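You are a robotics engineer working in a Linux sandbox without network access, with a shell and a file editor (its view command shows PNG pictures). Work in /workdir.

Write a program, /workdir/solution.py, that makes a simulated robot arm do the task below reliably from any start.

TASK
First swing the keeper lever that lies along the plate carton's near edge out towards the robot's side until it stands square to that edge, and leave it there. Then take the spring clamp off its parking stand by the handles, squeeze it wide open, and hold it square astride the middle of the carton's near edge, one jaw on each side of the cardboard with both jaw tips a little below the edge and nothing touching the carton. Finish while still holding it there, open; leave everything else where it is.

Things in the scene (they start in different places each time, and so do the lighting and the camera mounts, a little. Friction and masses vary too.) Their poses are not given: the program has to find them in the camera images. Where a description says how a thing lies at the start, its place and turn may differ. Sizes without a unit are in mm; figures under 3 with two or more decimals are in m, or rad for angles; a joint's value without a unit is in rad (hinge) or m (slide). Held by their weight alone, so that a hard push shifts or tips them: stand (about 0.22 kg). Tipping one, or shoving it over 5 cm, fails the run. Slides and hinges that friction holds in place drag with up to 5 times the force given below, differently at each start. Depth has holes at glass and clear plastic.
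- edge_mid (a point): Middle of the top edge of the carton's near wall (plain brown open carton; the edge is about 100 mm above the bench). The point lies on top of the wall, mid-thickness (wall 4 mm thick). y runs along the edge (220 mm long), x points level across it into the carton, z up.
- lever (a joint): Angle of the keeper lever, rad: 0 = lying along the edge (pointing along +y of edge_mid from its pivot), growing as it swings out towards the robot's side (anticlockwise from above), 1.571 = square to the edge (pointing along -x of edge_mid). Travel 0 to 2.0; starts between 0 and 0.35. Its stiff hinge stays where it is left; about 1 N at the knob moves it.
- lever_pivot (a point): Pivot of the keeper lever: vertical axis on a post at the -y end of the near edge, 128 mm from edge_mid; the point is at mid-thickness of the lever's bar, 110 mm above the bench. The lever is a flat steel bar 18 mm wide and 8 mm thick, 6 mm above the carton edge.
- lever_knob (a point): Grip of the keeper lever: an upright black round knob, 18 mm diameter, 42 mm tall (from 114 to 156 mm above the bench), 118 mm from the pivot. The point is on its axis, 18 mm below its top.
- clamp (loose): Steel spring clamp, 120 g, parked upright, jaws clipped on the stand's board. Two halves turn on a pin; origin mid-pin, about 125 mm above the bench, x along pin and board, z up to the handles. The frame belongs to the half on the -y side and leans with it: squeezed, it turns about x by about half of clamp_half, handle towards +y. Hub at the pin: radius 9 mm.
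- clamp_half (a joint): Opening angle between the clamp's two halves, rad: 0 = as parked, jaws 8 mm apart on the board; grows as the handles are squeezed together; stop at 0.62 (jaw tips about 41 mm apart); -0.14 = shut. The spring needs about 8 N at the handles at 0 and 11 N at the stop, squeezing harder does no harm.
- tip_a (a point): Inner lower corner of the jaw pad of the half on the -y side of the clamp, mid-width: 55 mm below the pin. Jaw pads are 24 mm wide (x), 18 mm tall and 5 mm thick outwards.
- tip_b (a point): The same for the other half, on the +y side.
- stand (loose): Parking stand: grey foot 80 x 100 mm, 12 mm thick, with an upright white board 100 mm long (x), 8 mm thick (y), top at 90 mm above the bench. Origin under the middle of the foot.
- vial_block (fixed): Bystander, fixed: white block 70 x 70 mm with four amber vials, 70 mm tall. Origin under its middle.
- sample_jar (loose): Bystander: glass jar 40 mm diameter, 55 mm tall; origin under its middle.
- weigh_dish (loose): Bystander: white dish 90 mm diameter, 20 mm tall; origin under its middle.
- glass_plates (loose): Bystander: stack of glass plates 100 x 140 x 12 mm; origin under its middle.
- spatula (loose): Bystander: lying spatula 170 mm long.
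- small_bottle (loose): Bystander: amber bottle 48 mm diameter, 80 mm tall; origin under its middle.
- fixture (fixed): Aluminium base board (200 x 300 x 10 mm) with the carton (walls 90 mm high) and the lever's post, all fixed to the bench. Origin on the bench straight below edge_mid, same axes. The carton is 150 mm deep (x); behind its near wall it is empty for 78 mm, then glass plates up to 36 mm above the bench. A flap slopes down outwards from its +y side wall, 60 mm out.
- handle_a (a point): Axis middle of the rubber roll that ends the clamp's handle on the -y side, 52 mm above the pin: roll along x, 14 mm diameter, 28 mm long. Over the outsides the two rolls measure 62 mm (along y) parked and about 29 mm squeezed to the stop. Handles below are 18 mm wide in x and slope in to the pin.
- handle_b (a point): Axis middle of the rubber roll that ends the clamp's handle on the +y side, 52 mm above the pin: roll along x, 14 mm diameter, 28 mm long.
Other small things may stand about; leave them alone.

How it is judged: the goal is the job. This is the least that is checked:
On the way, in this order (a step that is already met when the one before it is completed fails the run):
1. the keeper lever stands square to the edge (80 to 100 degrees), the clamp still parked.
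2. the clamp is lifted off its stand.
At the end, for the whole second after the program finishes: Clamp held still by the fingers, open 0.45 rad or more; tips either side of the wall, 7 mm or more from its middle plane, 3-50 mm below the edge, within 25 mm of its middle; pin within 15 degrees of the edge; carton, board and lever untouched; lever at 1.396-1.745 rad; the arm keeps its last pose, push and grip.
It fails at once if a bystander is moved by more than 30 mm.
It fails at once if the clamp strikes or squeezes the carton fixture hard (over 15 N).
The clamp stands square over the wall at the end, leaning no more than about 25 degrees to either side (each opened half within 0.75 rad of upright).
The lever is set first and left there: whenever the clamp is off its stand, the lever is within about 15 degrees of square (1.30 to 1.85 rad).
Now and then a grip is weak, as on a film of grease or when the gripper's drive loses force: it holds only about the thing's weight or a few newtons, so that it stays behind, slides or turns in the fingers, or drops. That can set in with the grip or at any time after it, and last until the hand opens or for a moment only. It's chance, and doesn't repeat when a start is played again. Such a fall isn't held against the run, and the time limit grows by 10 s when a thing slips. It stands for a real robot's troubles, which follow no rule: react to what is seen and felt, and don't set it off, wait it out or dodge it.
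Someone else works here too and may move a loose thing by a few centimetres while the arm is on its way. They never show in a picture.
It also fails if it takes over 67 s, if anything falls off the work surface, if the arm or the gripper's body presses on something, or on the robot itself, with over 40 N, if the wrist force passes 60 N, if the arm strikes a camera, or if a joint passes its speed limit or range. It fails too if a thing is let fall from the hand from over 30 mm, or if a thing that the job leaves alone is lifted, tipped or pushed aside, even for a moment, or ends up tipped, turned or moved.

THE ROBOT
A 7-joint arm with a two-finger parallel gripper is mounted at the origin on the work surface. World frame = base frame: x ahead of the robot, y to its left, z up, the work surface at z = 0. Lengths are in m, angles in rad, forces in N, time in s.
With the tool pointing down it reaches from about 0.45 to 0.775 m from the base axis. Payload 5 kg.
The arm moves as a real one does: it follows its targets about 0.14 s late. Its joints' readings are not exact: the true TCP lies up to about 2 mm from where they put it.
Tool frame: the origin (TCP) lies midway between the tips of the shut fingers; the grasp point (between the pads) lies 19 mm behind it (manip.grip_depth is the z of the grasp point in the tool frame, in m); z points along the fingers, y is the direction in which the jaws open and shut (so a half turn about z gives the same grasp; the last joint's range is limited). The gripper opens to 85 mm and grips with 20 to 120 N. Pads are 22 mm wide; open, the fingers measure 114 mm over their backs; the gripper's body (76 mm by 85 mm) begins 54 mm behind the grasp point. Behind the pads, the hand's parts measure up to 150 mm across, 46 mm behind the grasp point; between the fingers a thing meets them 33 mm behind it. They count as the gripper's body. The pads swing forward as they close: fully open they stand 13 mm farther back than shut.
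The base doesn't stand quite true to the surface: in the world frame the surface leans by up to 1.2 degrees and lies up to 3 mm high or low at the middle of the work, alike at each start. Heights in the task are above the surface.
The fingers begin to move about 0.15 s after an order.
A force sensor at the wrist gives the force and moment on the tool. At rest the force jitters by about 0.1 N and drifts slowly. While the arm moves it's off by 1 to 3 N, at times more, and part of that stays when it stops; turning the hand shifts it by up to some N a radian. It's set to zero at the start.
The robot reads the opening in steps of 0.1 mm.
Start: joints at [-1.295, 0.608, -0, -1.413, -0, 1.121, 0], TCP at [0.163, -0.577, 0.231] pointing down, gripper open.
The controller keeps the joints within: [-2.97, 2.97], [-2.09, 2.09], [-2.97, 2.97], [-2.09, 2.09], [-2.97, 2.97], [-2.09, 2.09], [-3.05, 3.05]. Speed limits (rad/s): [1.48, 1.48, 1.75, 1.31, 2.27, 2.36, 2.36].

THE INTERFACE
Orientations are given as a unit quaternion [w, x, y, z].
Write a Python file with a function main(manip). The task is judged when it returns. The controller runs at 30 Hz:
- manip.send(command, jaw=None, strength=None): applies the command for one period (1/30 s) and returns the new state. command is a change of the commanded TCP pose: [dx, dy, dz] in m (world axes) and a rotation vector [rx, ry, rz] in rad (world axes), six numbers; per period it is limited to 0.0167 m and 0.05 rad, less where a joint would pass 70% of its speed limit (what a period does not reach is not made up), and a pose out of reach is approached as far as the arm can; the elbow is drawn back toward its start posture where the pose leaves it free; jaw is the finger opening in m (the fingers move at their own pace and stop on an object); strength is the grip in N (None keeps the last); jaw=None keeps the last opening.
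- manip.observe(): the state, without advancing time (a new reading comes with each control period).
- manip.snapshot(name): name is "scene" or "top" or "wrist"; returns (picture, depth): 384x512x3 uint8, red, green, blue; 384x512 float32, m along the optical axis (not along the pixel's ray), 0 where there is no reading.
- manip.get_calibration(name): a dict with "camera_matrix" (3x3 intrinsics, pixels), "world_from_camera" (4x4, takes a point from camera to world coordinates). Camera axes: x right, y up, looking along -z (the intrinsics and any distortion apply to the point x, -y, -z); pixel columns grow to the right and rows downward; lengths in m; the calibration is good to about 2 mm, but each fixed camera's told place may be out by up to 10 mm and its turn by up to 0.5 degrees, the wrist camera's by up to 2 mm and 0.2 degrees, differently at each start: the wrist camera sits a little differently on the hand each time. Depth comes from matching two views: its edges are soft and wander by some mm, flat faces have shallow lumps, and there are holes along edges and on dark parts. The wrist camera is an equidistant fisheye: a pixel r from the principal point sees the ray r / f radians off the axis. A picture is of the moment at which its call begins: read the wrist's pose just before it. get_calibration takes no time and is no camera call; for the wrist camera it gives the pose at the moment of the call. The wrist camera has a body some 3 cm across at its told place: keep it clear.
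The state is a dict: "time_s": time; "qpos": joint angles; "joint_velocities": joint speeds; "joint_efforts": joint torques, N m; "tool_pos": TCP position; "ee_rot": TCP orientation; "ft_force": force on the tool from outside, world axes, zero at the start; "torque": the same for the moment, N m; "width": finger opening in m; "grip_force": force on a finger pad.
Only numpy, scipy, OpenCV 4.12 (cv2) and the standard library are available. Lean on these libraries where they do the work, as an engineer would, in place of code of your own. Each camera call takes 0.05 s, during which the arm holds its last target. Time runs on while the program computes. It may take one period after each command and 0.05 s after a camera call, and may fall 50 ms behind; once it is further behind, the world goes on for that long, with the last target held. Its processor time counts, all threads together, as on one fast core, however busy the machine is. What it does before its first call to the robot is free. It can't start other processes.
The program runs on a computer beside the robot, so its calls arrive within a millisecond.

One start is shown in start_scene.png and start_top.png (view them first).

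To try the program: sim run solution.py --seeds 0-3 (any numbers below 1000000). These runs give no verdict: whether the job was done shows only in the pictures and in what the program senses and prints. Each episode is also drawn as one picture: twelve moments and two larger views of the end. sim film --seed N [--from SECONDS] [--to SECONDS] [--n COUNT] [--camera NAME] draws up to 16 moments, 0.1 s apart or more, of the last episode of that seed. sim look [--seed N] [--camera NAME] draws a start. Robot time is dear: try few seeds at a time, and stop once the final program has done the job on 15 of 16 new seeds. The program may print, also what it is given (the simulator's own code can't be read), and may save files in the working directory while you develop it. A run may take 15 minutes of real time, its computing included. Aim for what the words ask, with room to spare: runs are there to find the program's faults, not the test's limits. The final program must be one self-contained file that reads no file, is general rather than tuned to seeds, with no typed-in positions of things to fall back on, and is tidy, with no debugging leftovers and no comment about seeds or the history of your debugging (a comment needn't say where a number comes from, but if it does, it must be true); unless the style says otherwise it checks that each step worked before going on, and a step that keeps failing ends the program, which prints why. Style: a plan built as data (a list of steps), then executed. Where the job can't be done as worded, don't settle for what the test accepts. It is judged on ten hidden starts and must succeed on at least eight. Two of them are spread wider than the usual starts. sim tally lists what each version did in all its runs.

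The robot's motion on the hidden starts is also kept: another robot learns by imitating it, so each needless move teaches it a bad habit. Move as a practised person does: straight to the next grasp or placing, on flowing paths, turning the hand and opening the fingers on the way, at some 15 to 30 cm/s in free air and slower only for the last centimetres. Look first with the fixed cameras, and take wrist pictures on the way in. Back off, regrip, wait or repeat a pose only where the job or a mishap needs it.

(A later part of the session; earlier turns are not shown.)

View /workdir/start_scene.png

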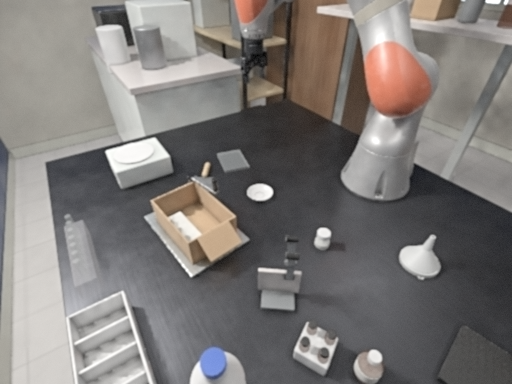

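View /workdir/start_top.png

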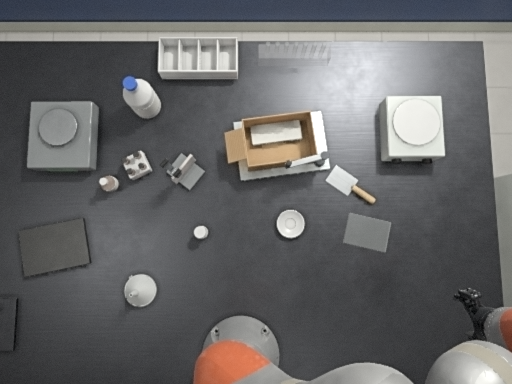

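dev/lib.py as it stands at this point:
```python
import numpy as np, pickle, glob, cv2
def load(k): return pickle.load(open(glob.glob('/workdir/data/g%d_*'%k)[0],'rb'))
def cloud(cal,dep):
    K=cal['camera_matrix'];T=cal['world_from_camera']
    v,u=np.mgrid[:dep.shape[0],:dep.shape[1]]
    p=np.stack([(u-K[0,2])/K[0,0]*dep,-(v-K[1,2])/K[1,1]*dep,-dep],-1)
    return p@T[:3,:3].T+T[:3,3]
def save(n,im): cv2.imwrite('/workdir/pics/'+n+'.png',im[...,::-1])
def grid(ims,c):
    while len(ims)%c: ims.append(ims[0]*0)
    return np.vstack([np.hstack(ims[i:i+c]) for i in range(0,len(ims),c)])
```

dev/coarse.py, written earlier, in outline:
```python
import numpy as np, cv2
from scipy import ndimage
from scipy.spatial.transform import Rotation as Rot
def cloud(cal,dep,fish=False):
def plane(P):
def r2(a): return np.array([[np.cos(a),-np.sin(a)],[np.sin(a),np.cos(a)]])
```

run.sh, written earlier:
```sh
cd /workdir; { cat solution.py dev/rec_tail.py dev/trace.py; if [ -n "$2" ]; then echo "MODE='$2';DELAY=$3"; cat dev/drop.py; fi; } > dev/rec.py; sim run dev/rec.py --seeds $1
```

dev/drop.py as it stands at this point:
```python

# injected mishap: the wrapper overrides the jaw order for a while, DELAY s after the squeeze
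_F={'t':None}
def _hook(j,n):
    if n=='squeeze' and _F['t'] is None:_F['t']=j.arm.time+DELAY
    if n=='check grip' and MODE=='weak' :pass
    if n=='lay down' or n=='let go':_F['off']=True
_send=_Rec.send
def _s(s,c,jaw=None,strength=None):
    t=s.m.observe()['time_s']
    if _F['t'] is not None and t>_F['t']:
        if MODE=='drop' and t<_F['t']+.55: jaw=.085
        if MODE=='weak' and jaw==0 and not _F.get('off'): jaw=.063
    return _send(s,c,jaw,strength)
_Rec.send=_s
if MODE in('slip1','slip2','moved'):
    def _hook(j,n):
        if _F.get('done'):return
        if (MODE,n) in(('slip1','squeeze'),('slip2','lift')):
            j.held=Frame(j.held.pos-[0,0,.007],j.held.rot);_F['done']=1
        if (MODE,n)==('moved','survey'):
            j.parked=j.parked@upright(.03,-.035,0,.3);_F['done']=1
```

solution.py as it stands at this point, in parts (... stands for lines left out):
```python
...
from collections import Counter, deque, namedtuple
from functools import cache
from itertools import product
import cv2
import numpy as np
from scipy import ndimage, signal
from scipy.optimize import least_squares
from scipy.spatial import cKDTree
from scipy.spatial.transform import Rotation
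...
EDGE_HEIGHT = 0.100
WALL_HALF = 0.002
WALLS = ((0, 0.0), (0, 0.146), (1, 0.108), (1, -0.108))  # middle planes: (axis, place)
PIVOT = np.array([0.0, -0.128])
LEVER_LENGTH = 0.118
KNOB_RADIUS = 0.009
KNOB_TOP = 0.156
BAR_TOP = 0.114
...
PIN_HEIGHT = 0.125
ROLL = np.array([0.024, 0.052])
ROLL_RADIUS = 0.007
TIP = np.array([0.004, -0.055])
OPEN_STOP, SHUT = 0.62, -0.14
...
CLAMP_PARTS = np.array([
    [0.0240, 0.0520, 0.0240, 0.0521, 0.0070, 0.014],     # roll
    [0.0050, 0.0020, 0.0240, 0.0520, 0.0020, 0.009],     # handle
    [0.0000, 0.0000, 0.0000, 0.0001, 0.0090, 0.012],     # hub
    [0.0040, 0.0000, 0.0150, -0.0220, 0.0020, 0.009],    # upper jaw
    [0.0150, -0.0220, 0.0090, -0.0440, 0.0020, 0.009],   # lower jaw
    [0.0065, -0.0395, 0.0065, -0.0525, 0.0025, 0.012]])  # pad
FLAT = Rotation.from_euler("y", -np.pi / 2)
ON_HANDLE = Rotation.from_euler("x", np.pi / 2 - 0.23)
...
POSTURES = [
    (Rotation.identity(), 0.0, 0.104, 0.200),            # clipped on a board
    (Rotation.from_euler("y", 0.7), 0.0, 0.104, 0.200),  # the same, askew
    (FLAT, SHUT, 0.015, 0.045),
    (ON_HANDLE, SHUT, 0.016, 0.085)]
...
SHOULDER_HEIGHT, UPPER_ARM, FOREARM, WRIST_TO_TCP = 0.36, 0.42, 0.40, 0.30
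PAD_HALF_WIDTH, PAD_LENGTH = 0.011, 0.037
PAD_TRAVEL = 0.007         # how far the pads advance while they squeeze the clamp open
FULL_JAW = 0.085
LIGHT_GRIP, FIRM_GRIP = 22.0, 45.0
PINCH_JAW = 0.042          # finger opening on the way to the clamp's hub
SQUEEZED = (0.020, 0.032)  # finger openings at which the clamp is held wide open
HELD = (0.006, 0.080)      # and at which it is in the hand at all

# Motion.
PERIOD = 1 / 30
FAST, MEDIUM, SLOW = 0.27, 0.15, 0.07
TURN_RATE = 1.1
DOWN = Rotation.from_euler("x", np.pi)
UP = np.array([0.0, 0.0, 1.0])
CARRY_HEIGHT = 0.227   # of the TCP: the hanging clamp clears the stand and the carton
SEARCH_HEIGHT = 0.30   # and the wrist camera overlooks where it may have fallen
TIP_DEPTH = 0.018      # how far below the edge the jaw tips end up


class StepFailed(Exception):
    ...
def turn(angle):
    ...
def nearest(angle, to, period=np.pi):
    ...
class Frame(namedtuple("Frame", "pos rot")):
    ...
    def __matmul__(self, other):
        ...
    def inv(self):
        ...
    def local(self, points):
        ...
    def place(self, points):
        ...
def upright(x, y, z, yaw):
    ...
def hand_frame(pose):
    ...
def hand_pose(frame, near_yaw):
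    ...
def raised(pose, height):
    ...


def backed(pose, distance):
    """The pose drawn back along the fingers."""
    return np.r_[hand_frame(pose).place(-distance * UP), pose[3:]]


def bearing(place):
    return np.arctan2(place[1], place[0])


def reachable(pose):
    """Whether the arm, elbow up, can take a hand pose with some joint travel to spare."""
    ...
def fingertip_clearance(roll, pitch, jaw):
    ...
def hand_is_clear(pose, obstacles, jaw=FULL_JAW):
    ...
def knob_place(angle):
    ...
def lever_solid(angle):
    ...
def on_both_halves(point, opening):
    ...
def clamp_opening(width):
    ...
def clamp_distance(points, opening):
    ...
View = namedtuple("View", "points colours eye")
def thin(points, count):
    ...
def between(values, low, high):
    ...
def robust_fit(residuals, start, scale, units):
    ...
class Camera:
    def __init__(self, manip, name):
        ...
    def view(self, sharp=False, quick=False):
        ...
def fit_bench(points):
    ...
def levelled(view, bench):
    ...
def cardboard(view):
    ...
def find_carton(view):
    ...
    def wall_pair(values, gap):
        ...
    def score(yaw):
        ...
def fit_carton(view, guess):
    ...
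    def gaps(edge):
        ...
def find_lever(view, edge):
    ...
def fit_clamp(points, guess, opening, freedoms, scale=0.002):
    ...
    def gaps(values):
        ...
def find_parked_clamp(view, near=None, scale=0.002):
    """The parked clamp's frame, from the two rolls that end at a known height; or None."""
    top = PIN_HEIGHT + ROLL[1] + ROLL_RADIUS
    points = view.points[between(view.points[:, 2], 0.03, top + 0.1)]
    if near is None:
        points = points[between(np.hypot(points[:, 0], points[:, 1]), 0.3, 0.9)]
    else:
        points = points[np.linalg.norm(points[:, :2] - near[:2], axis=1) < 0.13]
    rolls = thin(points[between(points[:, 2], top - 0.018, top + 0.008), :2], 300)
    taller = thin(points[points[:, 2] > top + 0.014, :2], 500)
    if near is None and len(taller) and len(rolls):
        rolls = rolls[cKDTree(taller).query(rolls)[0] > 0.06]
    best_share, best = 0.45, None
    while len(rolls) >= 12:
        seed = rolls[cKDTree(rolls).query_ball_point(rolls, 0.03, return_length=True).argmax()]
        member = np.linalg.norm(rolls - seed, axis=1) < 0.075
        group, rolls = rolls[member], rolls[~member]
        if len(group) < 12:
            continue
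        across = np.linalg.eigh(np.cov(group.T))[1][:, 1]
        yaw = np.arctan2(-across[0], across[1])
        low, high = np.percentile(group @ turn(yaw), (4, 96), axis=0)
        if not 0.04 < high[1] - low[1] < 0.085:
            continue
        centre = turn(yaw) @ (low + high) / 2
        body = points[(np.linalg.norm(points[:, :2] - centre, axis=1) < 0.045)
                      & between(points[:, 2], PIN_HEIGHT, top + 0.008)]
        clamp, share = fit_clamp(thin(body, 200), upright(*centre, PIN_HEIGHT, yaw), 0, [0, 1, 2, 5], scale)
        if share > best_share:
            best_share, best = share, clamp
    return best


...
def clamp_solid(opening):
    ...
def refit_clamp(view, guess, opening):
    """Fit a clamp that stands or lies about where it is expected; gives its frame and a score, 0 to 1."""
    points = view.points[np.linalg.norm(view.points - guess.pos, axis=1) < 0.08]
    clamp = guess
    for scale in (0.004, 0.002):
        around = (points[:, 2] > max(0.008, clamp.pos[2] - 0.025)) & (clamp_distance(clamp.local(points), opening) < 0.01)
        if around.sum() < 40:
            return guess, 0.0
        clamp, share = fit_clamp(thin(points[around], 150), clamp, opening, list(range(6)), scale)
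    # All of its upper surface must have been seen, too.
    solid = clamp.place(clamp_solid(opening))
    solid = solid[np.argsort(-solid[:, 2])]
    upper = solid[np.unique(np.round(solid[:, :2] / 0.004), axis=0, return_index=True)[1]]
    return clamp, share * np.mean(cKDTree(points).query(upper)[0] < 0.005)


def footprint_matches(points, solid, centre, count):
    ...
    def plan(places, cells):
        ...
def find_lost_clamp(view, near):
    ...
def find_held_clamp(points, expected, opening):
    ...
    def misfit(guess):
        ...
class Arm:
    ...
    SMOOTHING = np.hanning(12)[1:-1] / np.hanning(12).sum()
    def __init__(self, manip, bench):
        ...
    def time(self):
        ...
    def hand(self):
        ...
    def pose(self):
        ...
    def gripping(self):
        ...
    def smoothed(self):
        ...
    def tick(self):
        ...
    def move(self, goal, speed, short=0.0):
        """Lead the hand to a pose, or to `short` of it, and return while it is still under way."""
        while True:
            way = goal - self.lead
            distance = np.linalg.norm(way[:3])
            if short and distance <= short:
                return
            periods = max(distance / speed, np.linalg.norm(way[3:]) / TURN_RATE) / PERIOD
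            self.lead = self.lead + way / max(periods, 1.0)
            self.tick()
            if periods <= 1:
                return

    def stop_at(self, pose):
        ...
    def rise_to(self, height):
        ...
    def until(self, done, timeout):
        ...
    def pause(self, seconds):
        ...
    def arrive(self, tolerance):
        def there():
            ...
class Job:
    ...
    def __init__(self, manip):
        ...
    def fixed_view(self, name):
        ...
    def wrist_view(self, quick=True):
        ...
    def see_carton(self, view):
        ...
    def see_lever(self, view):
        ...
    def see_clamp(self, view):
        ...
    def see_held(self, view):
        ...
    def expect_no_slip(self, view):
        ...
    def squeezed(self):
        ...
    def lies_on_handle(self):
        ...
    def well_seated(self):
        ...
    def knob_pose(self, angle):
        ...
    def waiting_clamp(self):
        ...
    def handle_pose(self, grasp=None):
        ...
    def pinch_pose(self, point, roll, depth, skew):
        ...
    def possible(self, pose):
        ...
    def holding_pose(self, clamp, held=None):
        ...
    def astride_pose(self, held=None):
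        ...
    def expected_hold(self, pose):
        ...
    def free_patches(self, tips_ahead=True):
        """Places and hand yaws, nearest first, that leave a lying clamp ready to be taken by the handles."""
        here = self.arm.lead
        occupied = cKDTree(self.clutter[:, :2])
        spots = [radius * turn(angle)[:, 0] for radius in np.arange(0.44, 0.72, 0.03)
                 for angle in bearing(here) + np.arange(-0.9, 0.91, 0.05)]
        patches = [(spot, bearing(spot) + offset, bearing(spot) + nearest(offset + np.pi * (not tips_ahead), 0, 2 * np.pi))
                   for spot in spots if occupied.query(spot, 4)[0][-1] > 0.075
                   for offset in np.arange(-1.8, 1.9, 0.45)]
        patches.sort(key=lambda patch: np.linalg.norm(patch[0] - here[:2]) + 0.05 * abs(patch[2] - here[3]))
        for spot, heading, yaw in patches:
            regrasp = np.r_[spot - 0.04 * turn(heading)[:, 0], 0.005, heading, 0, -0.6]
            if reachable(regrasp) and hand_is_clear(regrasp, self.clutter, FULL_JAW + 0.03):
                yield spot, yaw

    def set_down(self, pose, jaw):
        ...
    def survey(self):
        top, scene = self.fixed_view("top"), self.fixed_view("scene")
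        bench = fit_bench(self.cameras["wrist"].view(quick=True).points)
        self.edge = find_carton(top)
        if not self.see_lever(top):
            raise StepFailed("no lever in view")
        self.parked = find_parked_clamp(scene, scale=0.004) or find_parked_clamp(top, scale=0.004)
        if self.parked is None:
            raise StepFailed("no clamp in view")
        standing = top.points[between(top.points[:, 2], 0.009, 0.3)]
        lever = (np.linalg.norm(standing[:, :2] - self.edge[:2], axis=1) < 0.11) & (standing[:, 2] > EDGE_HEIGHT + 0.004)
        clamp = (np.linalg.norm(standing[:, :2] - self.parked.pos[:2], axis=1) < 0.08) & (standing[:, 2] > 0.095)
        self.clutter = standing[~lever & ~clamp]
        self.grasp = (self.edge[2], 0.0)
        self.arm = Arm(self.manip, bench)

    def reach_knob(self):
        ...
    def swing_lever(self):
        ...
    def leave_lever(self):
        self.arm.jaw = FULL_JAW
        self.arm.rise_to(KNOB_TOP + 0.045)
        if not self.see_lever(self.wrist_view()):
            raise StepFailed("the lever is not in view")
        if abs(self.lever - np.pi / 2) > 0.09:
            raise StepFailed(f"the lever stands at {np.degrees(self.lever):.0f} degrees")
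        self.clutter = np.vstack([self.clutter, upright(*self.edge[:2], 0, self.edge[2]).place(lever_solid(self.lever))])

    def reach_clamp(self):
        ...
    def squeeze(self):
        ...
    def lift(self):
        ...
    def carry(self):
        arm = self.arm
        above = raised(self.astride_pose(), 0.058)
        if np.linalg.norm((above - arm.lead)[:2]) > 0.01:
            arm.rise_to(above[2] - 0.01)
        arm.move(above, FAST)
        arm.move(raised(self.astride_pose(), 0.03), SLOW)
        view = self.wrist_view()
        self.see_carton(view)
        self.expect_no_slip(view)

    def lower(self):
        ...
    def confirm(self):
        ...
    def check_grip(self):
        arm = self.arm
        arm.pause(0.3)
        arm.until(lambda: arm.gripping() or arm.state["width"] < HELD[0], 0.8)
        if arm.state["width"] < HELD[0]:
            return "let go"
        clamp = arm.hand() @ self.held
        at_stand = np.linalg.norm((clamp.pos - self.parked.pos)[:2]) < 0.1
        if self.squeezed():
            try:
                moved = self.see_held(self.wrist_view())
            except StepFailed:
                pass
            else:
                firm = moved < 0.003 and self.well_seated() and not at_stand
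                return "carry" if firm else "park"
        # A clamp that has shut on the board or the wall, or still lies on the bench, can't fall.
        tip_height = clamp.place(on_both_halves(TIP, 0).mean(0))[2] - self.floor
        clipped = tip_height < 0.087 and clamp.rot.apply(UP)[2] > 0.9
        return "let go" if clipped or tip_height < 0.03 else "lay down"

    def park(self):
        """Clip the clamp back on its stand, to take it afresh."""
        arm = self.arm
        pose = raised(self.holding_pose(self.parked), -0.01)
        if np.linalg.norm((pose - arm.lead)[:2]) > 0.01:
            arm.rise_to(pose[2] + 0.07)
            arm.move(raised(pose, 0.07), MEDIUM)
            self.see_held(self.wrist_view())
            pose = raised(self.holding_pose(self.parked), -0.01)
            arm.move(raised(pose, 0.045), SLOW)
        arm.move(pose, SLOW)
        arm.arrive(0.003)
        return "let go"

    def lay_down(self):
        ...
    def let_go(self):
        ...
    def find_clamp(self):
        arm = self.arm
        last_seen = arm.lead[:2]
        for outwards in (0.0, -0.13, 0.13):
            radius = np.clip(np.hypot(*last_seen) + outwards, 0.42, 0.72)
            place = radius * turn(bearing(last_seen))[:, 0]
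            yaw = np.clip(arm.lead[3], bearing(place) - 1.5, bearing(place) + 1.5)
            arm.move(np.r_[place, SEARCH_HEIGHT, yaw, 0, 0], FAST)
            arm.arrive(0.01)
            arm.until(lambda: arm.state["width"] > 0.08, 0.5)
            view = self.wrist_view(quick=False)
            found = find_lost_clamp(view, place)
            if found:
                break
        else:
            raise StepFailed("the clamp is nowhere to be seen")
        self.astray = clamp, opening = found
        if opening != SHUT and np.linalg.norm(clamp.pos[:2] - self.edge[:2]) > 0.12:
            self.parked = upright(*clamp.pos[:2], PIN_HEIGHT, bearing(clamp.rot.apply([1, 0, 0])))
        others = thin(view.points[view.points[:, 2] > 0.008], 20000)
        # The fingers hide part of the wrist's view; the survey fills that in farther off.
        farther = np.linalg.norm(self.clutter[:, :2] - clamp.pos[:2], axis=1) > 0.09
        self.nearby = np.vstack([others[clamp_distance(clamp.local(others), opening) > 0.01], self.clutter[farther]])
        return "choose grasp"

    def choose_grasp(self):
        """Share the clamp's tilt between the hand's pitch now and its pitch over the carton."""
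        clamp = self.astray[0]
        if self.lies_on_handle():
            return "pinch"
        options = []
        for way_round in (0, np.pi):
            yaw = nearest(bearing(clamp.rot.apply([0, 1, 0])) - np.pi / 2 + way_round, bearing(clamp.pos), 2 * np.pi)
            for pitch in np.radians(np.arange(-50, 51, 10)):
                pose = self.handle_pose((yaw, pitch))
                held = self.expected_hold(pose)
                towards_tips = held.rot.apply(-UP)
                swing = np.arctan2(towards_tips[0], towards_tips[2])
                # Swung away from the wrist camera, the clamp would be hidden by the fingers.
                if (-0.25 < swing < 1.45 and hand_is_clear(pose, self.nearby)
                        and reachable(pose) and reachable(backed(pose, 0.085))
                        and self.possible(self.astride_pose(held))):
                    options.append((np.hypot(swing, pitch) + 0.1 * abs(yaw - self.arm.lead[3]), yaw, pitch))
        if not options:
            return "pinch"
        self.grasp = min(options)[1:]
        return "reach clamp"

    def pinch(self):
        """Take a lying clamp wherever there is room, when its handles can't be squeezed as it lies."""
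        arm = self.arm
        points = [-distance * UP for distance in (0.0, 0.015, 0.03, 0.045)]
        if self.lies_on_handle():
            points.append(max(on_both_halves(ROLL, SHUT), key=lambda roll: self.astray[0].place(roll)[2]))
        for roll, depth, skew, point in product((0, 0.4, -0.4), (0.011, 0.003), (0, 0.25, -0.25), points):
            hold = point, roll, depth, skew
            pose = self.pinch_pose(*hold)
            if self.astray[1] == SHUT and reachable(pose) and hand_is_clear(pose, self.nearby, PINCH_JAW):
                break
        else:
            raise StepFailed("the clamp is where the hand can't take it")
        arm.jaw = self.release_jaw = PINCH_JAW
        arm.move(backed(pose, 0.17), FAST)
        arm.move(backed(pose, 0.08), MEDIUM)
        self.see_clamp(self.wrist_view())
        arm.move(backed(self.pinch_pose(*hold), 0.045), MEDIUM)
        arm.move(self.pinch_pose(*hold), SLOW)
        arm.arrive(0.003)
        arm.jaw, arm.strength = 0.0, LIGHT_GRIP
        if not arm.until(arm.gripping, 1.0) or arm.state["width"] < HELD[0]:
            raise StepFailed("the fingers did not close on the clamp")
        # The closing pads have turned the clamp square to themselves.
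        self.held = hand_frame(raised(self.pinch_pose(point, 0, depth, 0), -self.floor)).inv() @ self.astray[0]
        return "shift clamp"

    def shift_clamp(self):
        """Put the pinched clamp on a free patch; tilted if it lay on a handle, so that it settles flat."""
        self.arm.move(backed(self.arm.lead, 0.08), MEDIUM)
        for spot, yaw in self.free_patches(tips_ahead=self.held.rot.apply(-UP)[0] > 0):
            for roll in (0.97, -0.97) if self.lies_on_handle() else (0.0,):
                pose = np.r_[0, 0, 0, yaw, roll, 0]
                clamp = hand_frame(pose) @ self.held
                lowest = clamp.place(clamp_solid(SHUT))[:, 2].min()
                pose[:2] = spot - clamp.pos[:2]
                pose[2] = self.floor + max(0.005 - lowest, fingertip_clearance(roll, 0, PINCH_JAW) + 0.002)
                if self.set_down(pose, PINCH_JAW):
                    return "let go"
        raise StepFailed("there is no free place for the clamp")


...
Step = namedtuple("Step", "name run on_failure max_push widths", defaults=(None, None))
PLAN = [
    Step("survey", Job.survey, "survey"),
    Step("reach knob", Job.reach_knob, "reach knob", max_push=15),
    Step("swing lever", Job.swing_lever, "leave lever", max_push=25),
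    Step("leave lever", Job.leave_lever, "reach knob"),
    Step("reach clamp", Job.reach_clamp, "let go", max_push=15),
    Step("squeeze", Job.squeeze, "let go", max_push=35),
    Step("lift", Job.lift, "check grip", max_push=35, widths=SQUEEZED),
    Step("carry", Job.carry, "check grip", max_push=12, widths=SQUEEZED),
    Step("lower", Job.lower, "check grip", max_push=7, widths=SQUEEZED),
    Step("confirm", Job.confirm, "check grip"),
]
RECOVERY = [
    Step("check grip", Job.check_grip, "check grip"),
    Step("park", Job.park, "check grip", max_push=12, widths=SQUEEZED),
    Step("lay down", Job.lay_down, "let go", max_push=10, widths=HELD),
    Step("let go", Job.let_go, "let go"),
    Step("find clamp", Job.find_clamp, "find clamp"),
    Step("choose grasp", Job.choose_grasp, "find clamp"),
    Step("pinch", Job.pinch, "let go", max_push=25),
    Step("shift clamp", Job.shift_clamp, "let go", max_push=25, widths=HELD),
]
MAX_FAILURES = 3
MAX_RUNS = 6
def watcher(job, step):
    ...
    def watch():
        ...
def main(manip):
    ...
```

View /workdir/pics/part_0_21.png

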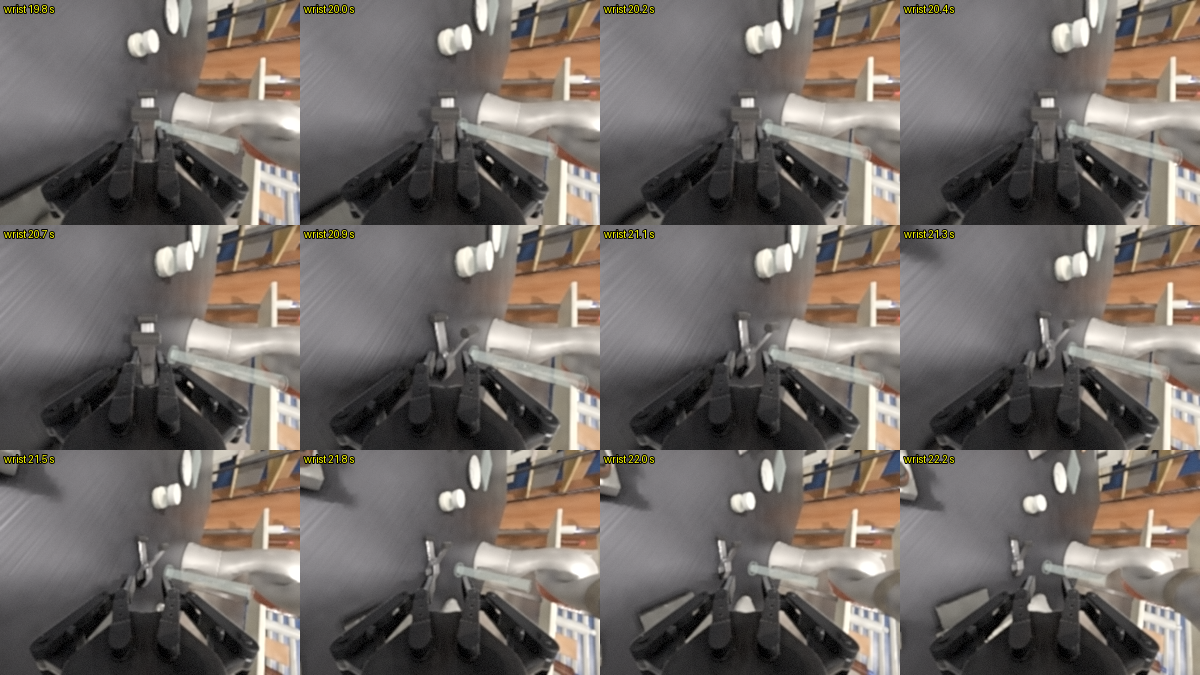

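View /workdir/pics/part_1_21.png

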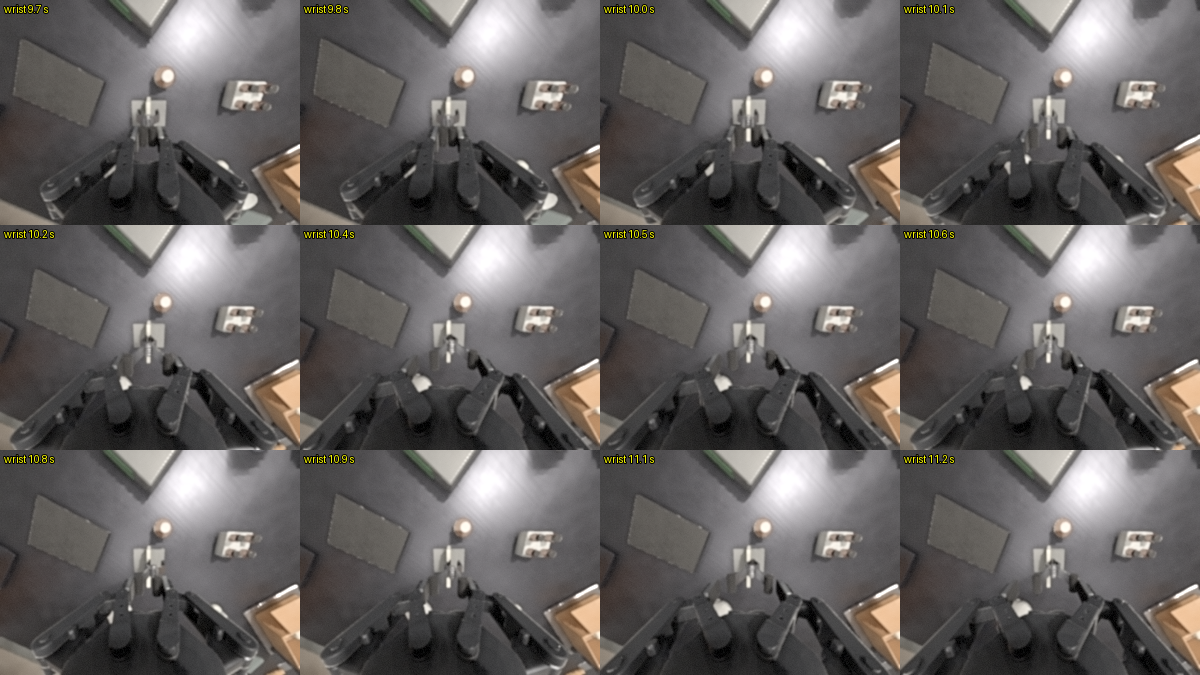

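```bash
cd /workdir/dev; cat > v8.py <<'E'
from lib import *
import coarse as C
ims=[]
for f in sorted(glob.glob('/workdir/data/r*.pkl')):
    log,pics=pickle.load(open(f,'rb'));n,s,c,i,dp=pics[0]
    i=i.copy();h=cv2.morphologyEx((dp==0).astype('u1'),cv2.MORPH_OPEN,np.ones((4,4)))>0;i[h]=(255,0,0)
    T=c['world_from_camera'];K=c['camera_matrix']
    for cc,j,_,st in log[:400:2]:
        p=(np.r_[st['tool_pos'][:2],0]-T[:3,3])@T[:3,:3];cv2.circle(i,(int(K[0,2]-K[0,0]*p[0]/p[2]),int(K[1,2]+K[0,0]*p[1]/p[2])),1,(0,255,0),-1)
    cv2.putText(i,f[-10:-4],(65,50),0,.6,(255,255,0),2);ims.append(i[30:360,60:440])
save('d',grid(ims,5))
E
python3 v8.py
```

View /workdir/pics/d.png

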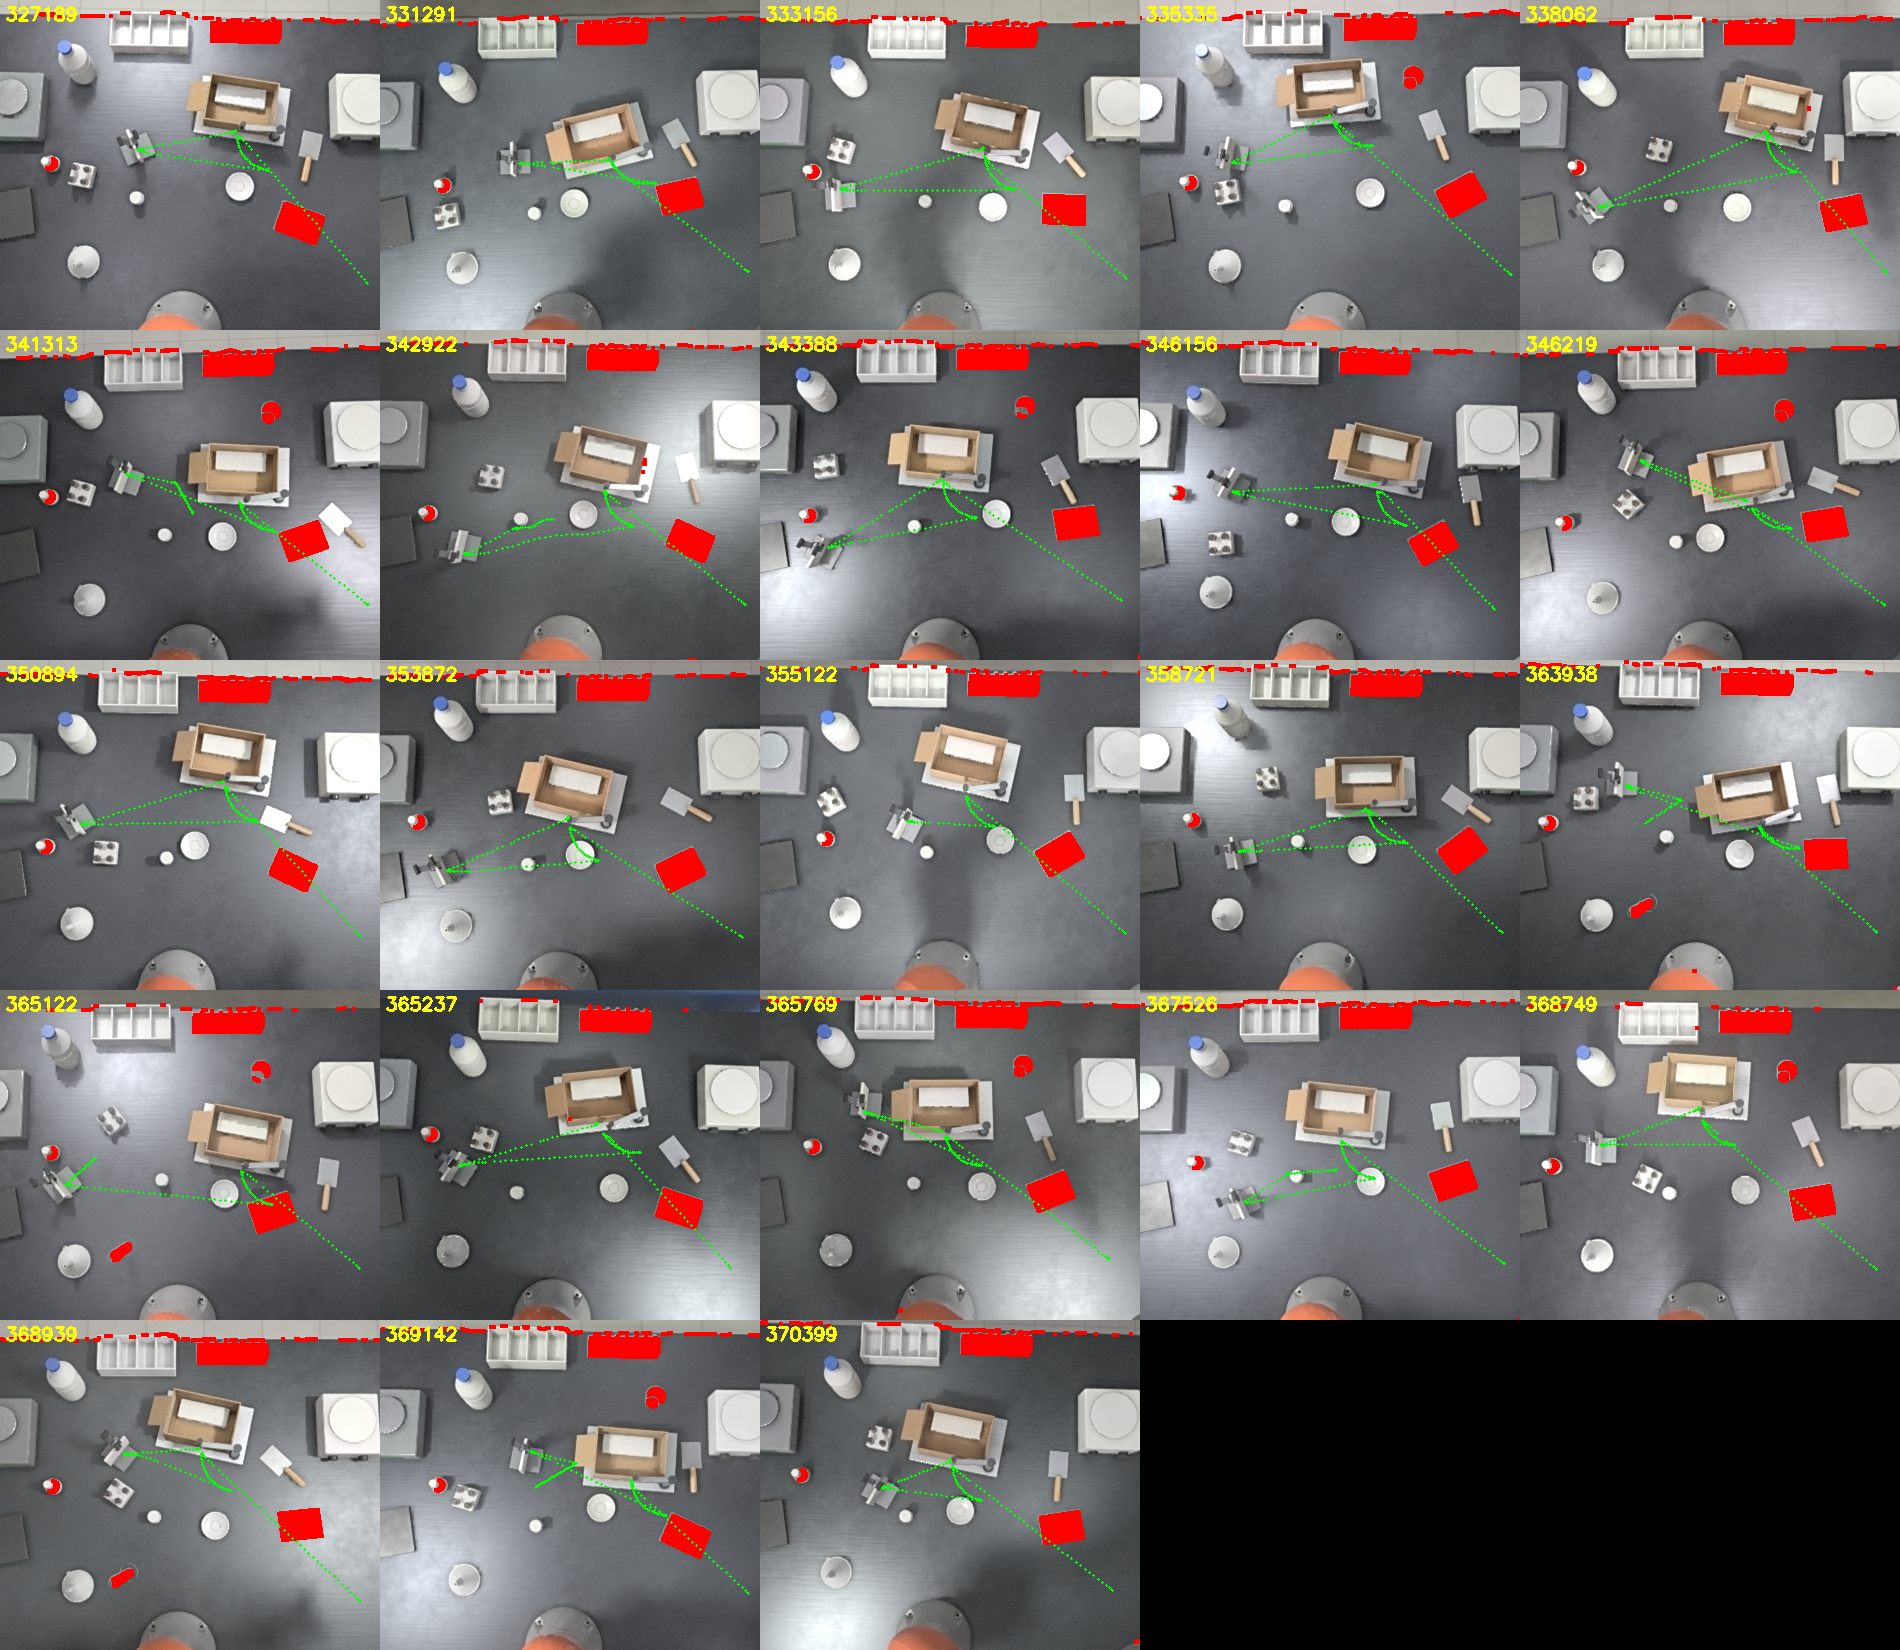

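```bash
cd /workdir; python3 - <<'E'
s=open('solution.py').read()
def rep(a,b):
    global s
    assert a in s,a
    s=s.replace(a,b)
def cut(a,b,new):
    global s
    i=s.index(a);j=s.index(b,i);s=s[:i]+new+s[j:]
rep('''        if self.lies_on_handle():
            points.append(max(on_both_halves(ROLL, SHUT), key=lambda roll: self.astray[0].place(roll)[2]))
        for roll, depth, skew, point in product((0, 0.4, -0.4), (0.011, 0.003), (0, 0.25, -0.25), points):
''','''        depths = (0.011, 0.003)
        if self.lies_on_handle():
            # Held near the fingertips, its lower edge can be set on the bench with the hand tilted.
            points.insert(1, max(on_both_halves(ROLL, SHUT), key=lambda roll: self.astray[0].place(roll)[2]))
            depths = (0.003,)
        for roll, depth, skew, point in product((0, 0.4, -0.4), depths, (0, 0.25, -0.25), points):
''')
rep("(0.97, -0.97)","(0.8, -0.8)")
rep("max(0.005 - lowest, fingertip_clearance(roll, 0, PINCH_JAW) + 0.002)","max(0.001 - lowest, fingertip_clearance(roll, 0, PINCH_JAW))")
rep('''        arm.until(lambda: arm.gripping() or arm.state["width"] < HELD[0], 0.8)
''','''        arm.until(lambda: arm.state["width"] < HELD[0] or (self.squeezed() and arm.gripping()), 0.8)
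''')
rep('''        while True:
            way = goal - self.lead
''','''        inner_reach = min(INNER_REACH, np.hypot(*self.lead[:2]), np.hypot(*goal[:2]))
        while True:
            way = goal - self.lead
''')
rep('''            self.lead = self.lead + way / max(periods, 1.0)
''','''            self.lead = self.lead + way / max(periods, 1.0)
            self.lead[:2] *= max(1.0, inner_reach / np.hypot(*self.lead[:2]))
''')
rep("TURN_RATE = 1.1\n","TURN_RATE = 1.1\nINNER_REACH = 0.40     # legs bend round the base at this distance\n")
rep('''        around = (points[:, 2] > max(0.008, clamp.pos[2] - 0.025)) & (clamp_distance(clamp.local(points), opening) < 0.01)
''','''        around = clamp_distance(clamp.local(points), opening) < 0.01
        around &= points[:, 2] > max(0.008, clamp.pos[2] - 0.025)
''')
rep('''        patches = [(spot, bearing(spot) + offset, bearing(spot) + nearest(offset + np.pi * (not tips_ahead), 0, 2 * np.pi))
                   for spot in spots if occupied.query(spot, 4)[0][-1] > 0.075
                   for offset in np.arange(-1.8, 1.9, 0.45)]
''','''        about = 0 if tips_ahead else np.pi
        patches = [(spot, heading, nearest(heading + about, bearing(spot), 2 * np.pi))
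                   for spot in spots if occupied.query(spot, 4)[0][-1] > 0.075
                   for heading in bearing(spot) + np.arange(-1.8, 1.9, 0.45)]
''')
cut("        lever = (np.linalg.norm(standing","        self.clutter = standing",'''        lever = (plan_distance(standing, self.edge) < 0.11) & (standing[:, 2] > EDGE_HEIGHT + 0.004)
        clamp = (plan_distance(standing, self.parked.pos) < 0.08) & (standing[:, 2] > 0.095)
''')
rep('''def bearing(place)''','''def plan_distance(places, other):
    return np.linalg.norm(places[..., :2] - other[:2], axis=-1)


def bearing(place)''')
rep("np.linalg.norm(points[:, :2] - near[:2], axis=1)","plan_distance(points, near)")
rep("np.linalg.norm(points[:, :2] - centre, axis=1)","plan_distance(points, centre)")
rep("np.linalg.norm(rolls - seed, axis=1)","plan_distance(rolls, seed)")
rep("np.linalg.norm(self.clutter[:, :2] - clamp.pos[:2], axis=1)","plan_distance(self.clutter, clamp.pos)")
rep("np.linalg.norm(clamp.pos[:2] - self.edge[:2])","plan_distance(clamp.pos, self.edge)")
rep("np.linalg.norm((clamp.pos - self.parked.pos)[:2])","plan_distance(clamp.pos, self.parked.pos)")
rep("np.linalg.norm((above - arm.lead)[:2])","plan_distance(above, arm.lead)")
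rep("np.linalg.norm((pose - arm.lead)[:2])","plan_distance(pose, arm.lead)")
rep("np.linalg.norm(patch[0] - here[:2])","plan_distance(patch[0], here)")
rep("np.linalg.norm(spot - here[:2])","x") if "np.linalg.norm(spot - here[:2])" in s else None
rep('''        self.clutter = np.vstack([self.clutter, upright(*self.edge[:2], 0, self.edge[2]).place(lever_solid(self.lever))])
''','''        fixture = upright(*self.edge[:2], 0, self.edge[2])
        self.clutter = np.vstack([self.clutter, fixture.place(lever_solid(self.lever))])
''')
open('solution.py','w').write(s)
E
python3 - <<'E'
s=open('/workdir/dev/drop.py').read()
s=s.replace("t<_F['t']+.55","t<_F['t']+.8")
open('/workdir/dev/drop.py','w').write(s)
E
F="survey|knob|lever  |drawn";  bash dev/run.sh 21-21 drop 0.15 | grep -v -E "$F"; bash dev/run.sh 23-24 drop 0.7 | grep -v -E "$F"
```

```text
seed 21: stopped at 11.35 s: the force at the wrist passed 60 N (11.35 s)
  peaks (forces smoothed over 0.04 s; joint_speed as a share of its limit): {'wrist_N': 63.08, 'joint_speed': 0.49}
  printed:
     . reach clamp  8.93 [ 0.453  0.375  0.154  0.68  -0.     0.   ] w0.085 clamp [0.453 0.375 0.125] y [-0.63  0.78  0.  ] z [0. 0. 1.]
     . squeeze      9.55 [ 0.453  0.375  0.147  0.681 -0.     0.   ] w0.027 held [0.    0.001 0.039] [-0.02  0.01  0.  ]
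     . lift         9.92 [ 0.452  0.375  0.162  0.681 -0.     0.   ] w0.037 held [0.    0.001 0.039] [-0.02  0.01  0.  ]
    'lift' failed: the grip changed to 37 mm.
     . check grip   11.10 [ 0.453  0.375  0.181  0.681  0.    -0.001] w0.026 held [-0.001  0.013  0.041] [-0.22  0.    0.  ]
     . park         11.33 [ 0.453  0.376  0.18   0.681  0.01  -0.003] w0.026 held [-0.001  0.013  0.041] [-0.22  0.    0.  ]
    'park' failed: the hand met 22 N.
    REC 365122 1.592874105 1.59302211 1 1
1 run
seed 23: ran (32.95 s, 1.0 s of it while the program computed)
  peaks (forces smoothed over 0.04 s; joint_speed as a share of its limit): {'wrist_N': 21.55, 'joint_speed': 0.69}
  printed:
     . reach clamp  8.79 [ 0.514  0.305  0.152  0.347 -0.     0.   ] w0.085 clamp [0.514 0.305 0.125] y [-0.34  0.94  0.  ] z [0. 0. 1.]
     . squeeze      9.41 [ 0.514  0.305  0.145  0.347 -0.     0.   ] w0.027 held [ 0.001 -0.001  0.039] [ 0.02 -0.   -0.  ]
     . lift         9.99 [ 0.514  0.305  0.182  0.347 -0.    -0.   ] w0.026 held [ 0.001 -0.001  0.039] [0.02 0.   0.  ]
     . carry        10.32 [ 0.52   0.287  0.219  0.419 -0.001 -0.001] w0.037 held [ 0.001 -0.001  0.039] [0.02 0.   0.  ]
    'carry' failed: the grip changed to 37 mm.
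     . check grip   11.49 [ 0.529  0.257  0.222  0.532 -0.004 -0.001] w0.014 held [ 0.001 -0.001  0.039] [0.02 0.   0.  ]
     . lay down     11.56 [ 0.529  0.257  0.222  0.532 -0.004 -0.001] w0.004 held [ 0.001 -0.001  0.039] [0.02 0.   0.  ]
    'lay down' failed: the grip changed to 4 mm.
     . let go       11.59 [ 0.529  0.257  0.222  0.532 -0.004 -0.001] w0.001 held [ 0.001 -0.001  0.039] [0.02 0.   0.  ]
     . find clamp   12.85 [ 0.529  0.257  0.297  0.532 -0.    -0.001] w0.085 clamp [0.548 0.127 0.024] y [0.01 0.23 0.97] z [ 0.05 -0.97  0.23]
     . choose grasp 12.85 [ 0.529  0.257  0.297  0.532 -0.    -0.001] w0.085 [-0.2  0. ]
     . pinch        16.00 [ 0.552  0.084  0.053  1.63  -0.     0.   ] w0.027 held [0.044 0.001 0.034] [ 1.04 -1.08 -1.26]
     . shift clamp  21.17 [ 0.493  0.178  0.048 -0.648 -0.8    0.   ] w0.027 held [0.044 0.001 0.034] [ 1.04 -1.08 -1.26]
     . let go       22.77 [ 0.519  0.213  0.184 -0.648 -0.8   -0.   ] w0.042 held [0.044 0.001 0.034] [ 1.04 -1.08 -1.26]
     . find clamp   24.07 [ 0.519  0.213  0.293 -0.649 -0.081  0.   ] w0.085 clamp [0.52  0.147 0.012] y [0.8  0.6  0.02] z [-0.61  0.8   0.02]
     . choose grasp 24.15 [ 0.519  0.213  0.293 -0.649 -0.081  0.   ] w0.085 [-0.92 -0.7 ]
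     . reach clamp  26.28 [ 0.496  0.179  0.011 -0.931  0.002 -0.698] w0.085 clamp [0.521 0.146 0.012] y [0.8 0.6 0. ] z [-0.6   0.8   0.03]
     . squeeze      26.90 [ 0.499  0.176  0.012 -0.932  0.003 -0.699] w0.026 held [0.037 0.001 0.038] [ 0.01 -0.86  0.01]
     . lift         28.62 [ 0.498  0.176  0.219 -0.932  0.002 -0.698] w0.025 held [0.036 0.001 0.039] [-0.01 -0.83 -0.  ]
     . carry        30.70 [ 0.598  0.037  0.231 -1.753  0.013  0.824] w0.025 held [0.038 0.001 0.038] [-0.03 -0.86 -0.01]
     . lower        31.53 [ 0.599  0.036  0.185 -1.761  0.027  0.857] w0.025 held [0.038 0.001 0.038] [-0.03 -0.86 -0.01]
    The clamp is astride the edge: tips 20 and 22 mm either side of the wall, 17 mm below the edge, 0 mm from its middle; lever at 91 degrees.
     . confirm      31.58 [ 0.599  0.036  0.185 -1.761  0.027  0.857] w0.025 held [0.038 0.001 0.038] [-0.01 -0.86 -0.  ]
    REC 355433 4.295509852 4.297159245 1 1
seed 24: ran (22.46 s, 0.78 s of it while the program computed)
  peaks (forces smoothed over 0.04 s; joint_speed as a share of its limit): {'wrist_N': 21.64, 'joint_speed': 0.64}
  printed:
     . reach clamp  9.33 [ 0.625  0.312  0.151  0.443 -0.     0.   ] w0.085 clamp [0.625 0.312 0.124] y [-0.43  0.9   0.  ] z [0. 0. 1.]
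     . squeeze      9.95 [ 0.625  0.312  0.145  0.444 -0.     0.   ] w0.027 held [ 0.    -0.001  0.039] [ 0.    0.01 -0.  ]
     . lift         10.53 [ 0.625  0.312  0.182  0.444 -0.    -0.   ] w0.026 held [ 0.    -0.001  0.039] [-0.    0.01  0.  ]
     . carry        10.87 [ 0.624  0.293  0.218  0.497  0.    -0.001] w0.037 held [ 0.    -0.001  0.039] [-0.    0.01  0.  ]
    'carry' failed: the grip changed to 37 mm.
     . check grip   12.03 [ 0.62   0.263  0.222  0.58   0.    -0.001] w0.014 held [ 0.    -0.001  0.039] [-0.    0.01  0.  ]
     . lay down     12.10 [ 0.62   0.263  0.222  0.58   0.    -0.001] w0.004 held [ 0.    -0.001  0.039] [-0.    0.01  0.  ]
    'lay down' failed: the grip changed to 4 mm.
     . let go       12.17 [ 0.62   0.263  0.222  0.58   0.    -0.001] w0.000 held [ 0.    -0.001  0.039] [-0.    0.01  0.  ]
     . find clamp   13.43 [ 0.621  0.263  0.296  0.58  -0.    -0.001] w0.085 clamp [0.623 0.153 0.013] y [-0.94 -0.33 -0.  ] z [ 0.33 -0.94  0.02]
     . choose grasp 13.48 [ 0.621  0.263  0.296  0.58  -0.    -0.001] w0.085 [ 1.91 -0.35]
     . reach clamp  15.92 [ 0.637  0.109  0.01   1.911  0.005 -0.349] w0.085 clamp [0.622 0.152 0.013] y [-0.94 -0.33  0.  ] z [ 0.33 -0.94  0.02]
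     . squeeze      16.53 [ 0.637  0.111  0.011  1.911  0.004 -0.349] w0.026 held [0.051 0.    0.02 ] [-0.02 -1.21 -0.02]
     . lift         18.28 [ 0.637  0.111  0.222  1.911  0.005 -0.349] w0.025 held [0.051 0.001 0.022] [-0.02 -1.19 -0.01]
     . carry        20.20 [ 0.579 -0.153  0.234  1.737  0.019  1.181] w0.025 held [0.052 0.    0.021] [-0.01 -1.21 -0.01]
     . lower        21.03 [ 0.573 -0.159  0.19   1.728  0.016  1.209] w0.025 held [0.052 0.    0.021] [-0.01 -1.21 -0.01]
    The clamp is astride the edge: tips 19 and 22 mm either side of the wall, 17 mm below the edge, 0 mm from its middle; lever at 90 degrees.
     . confirm      21.08 [ 0.573 -0.159  0.19   1.728  0.016  1.209] w0.025 held [0.052 0.001 0.021] [-0.04 -1.21 -0.03]
    REC 353548 3.214958008 3.216542688 1 1
2 run
```

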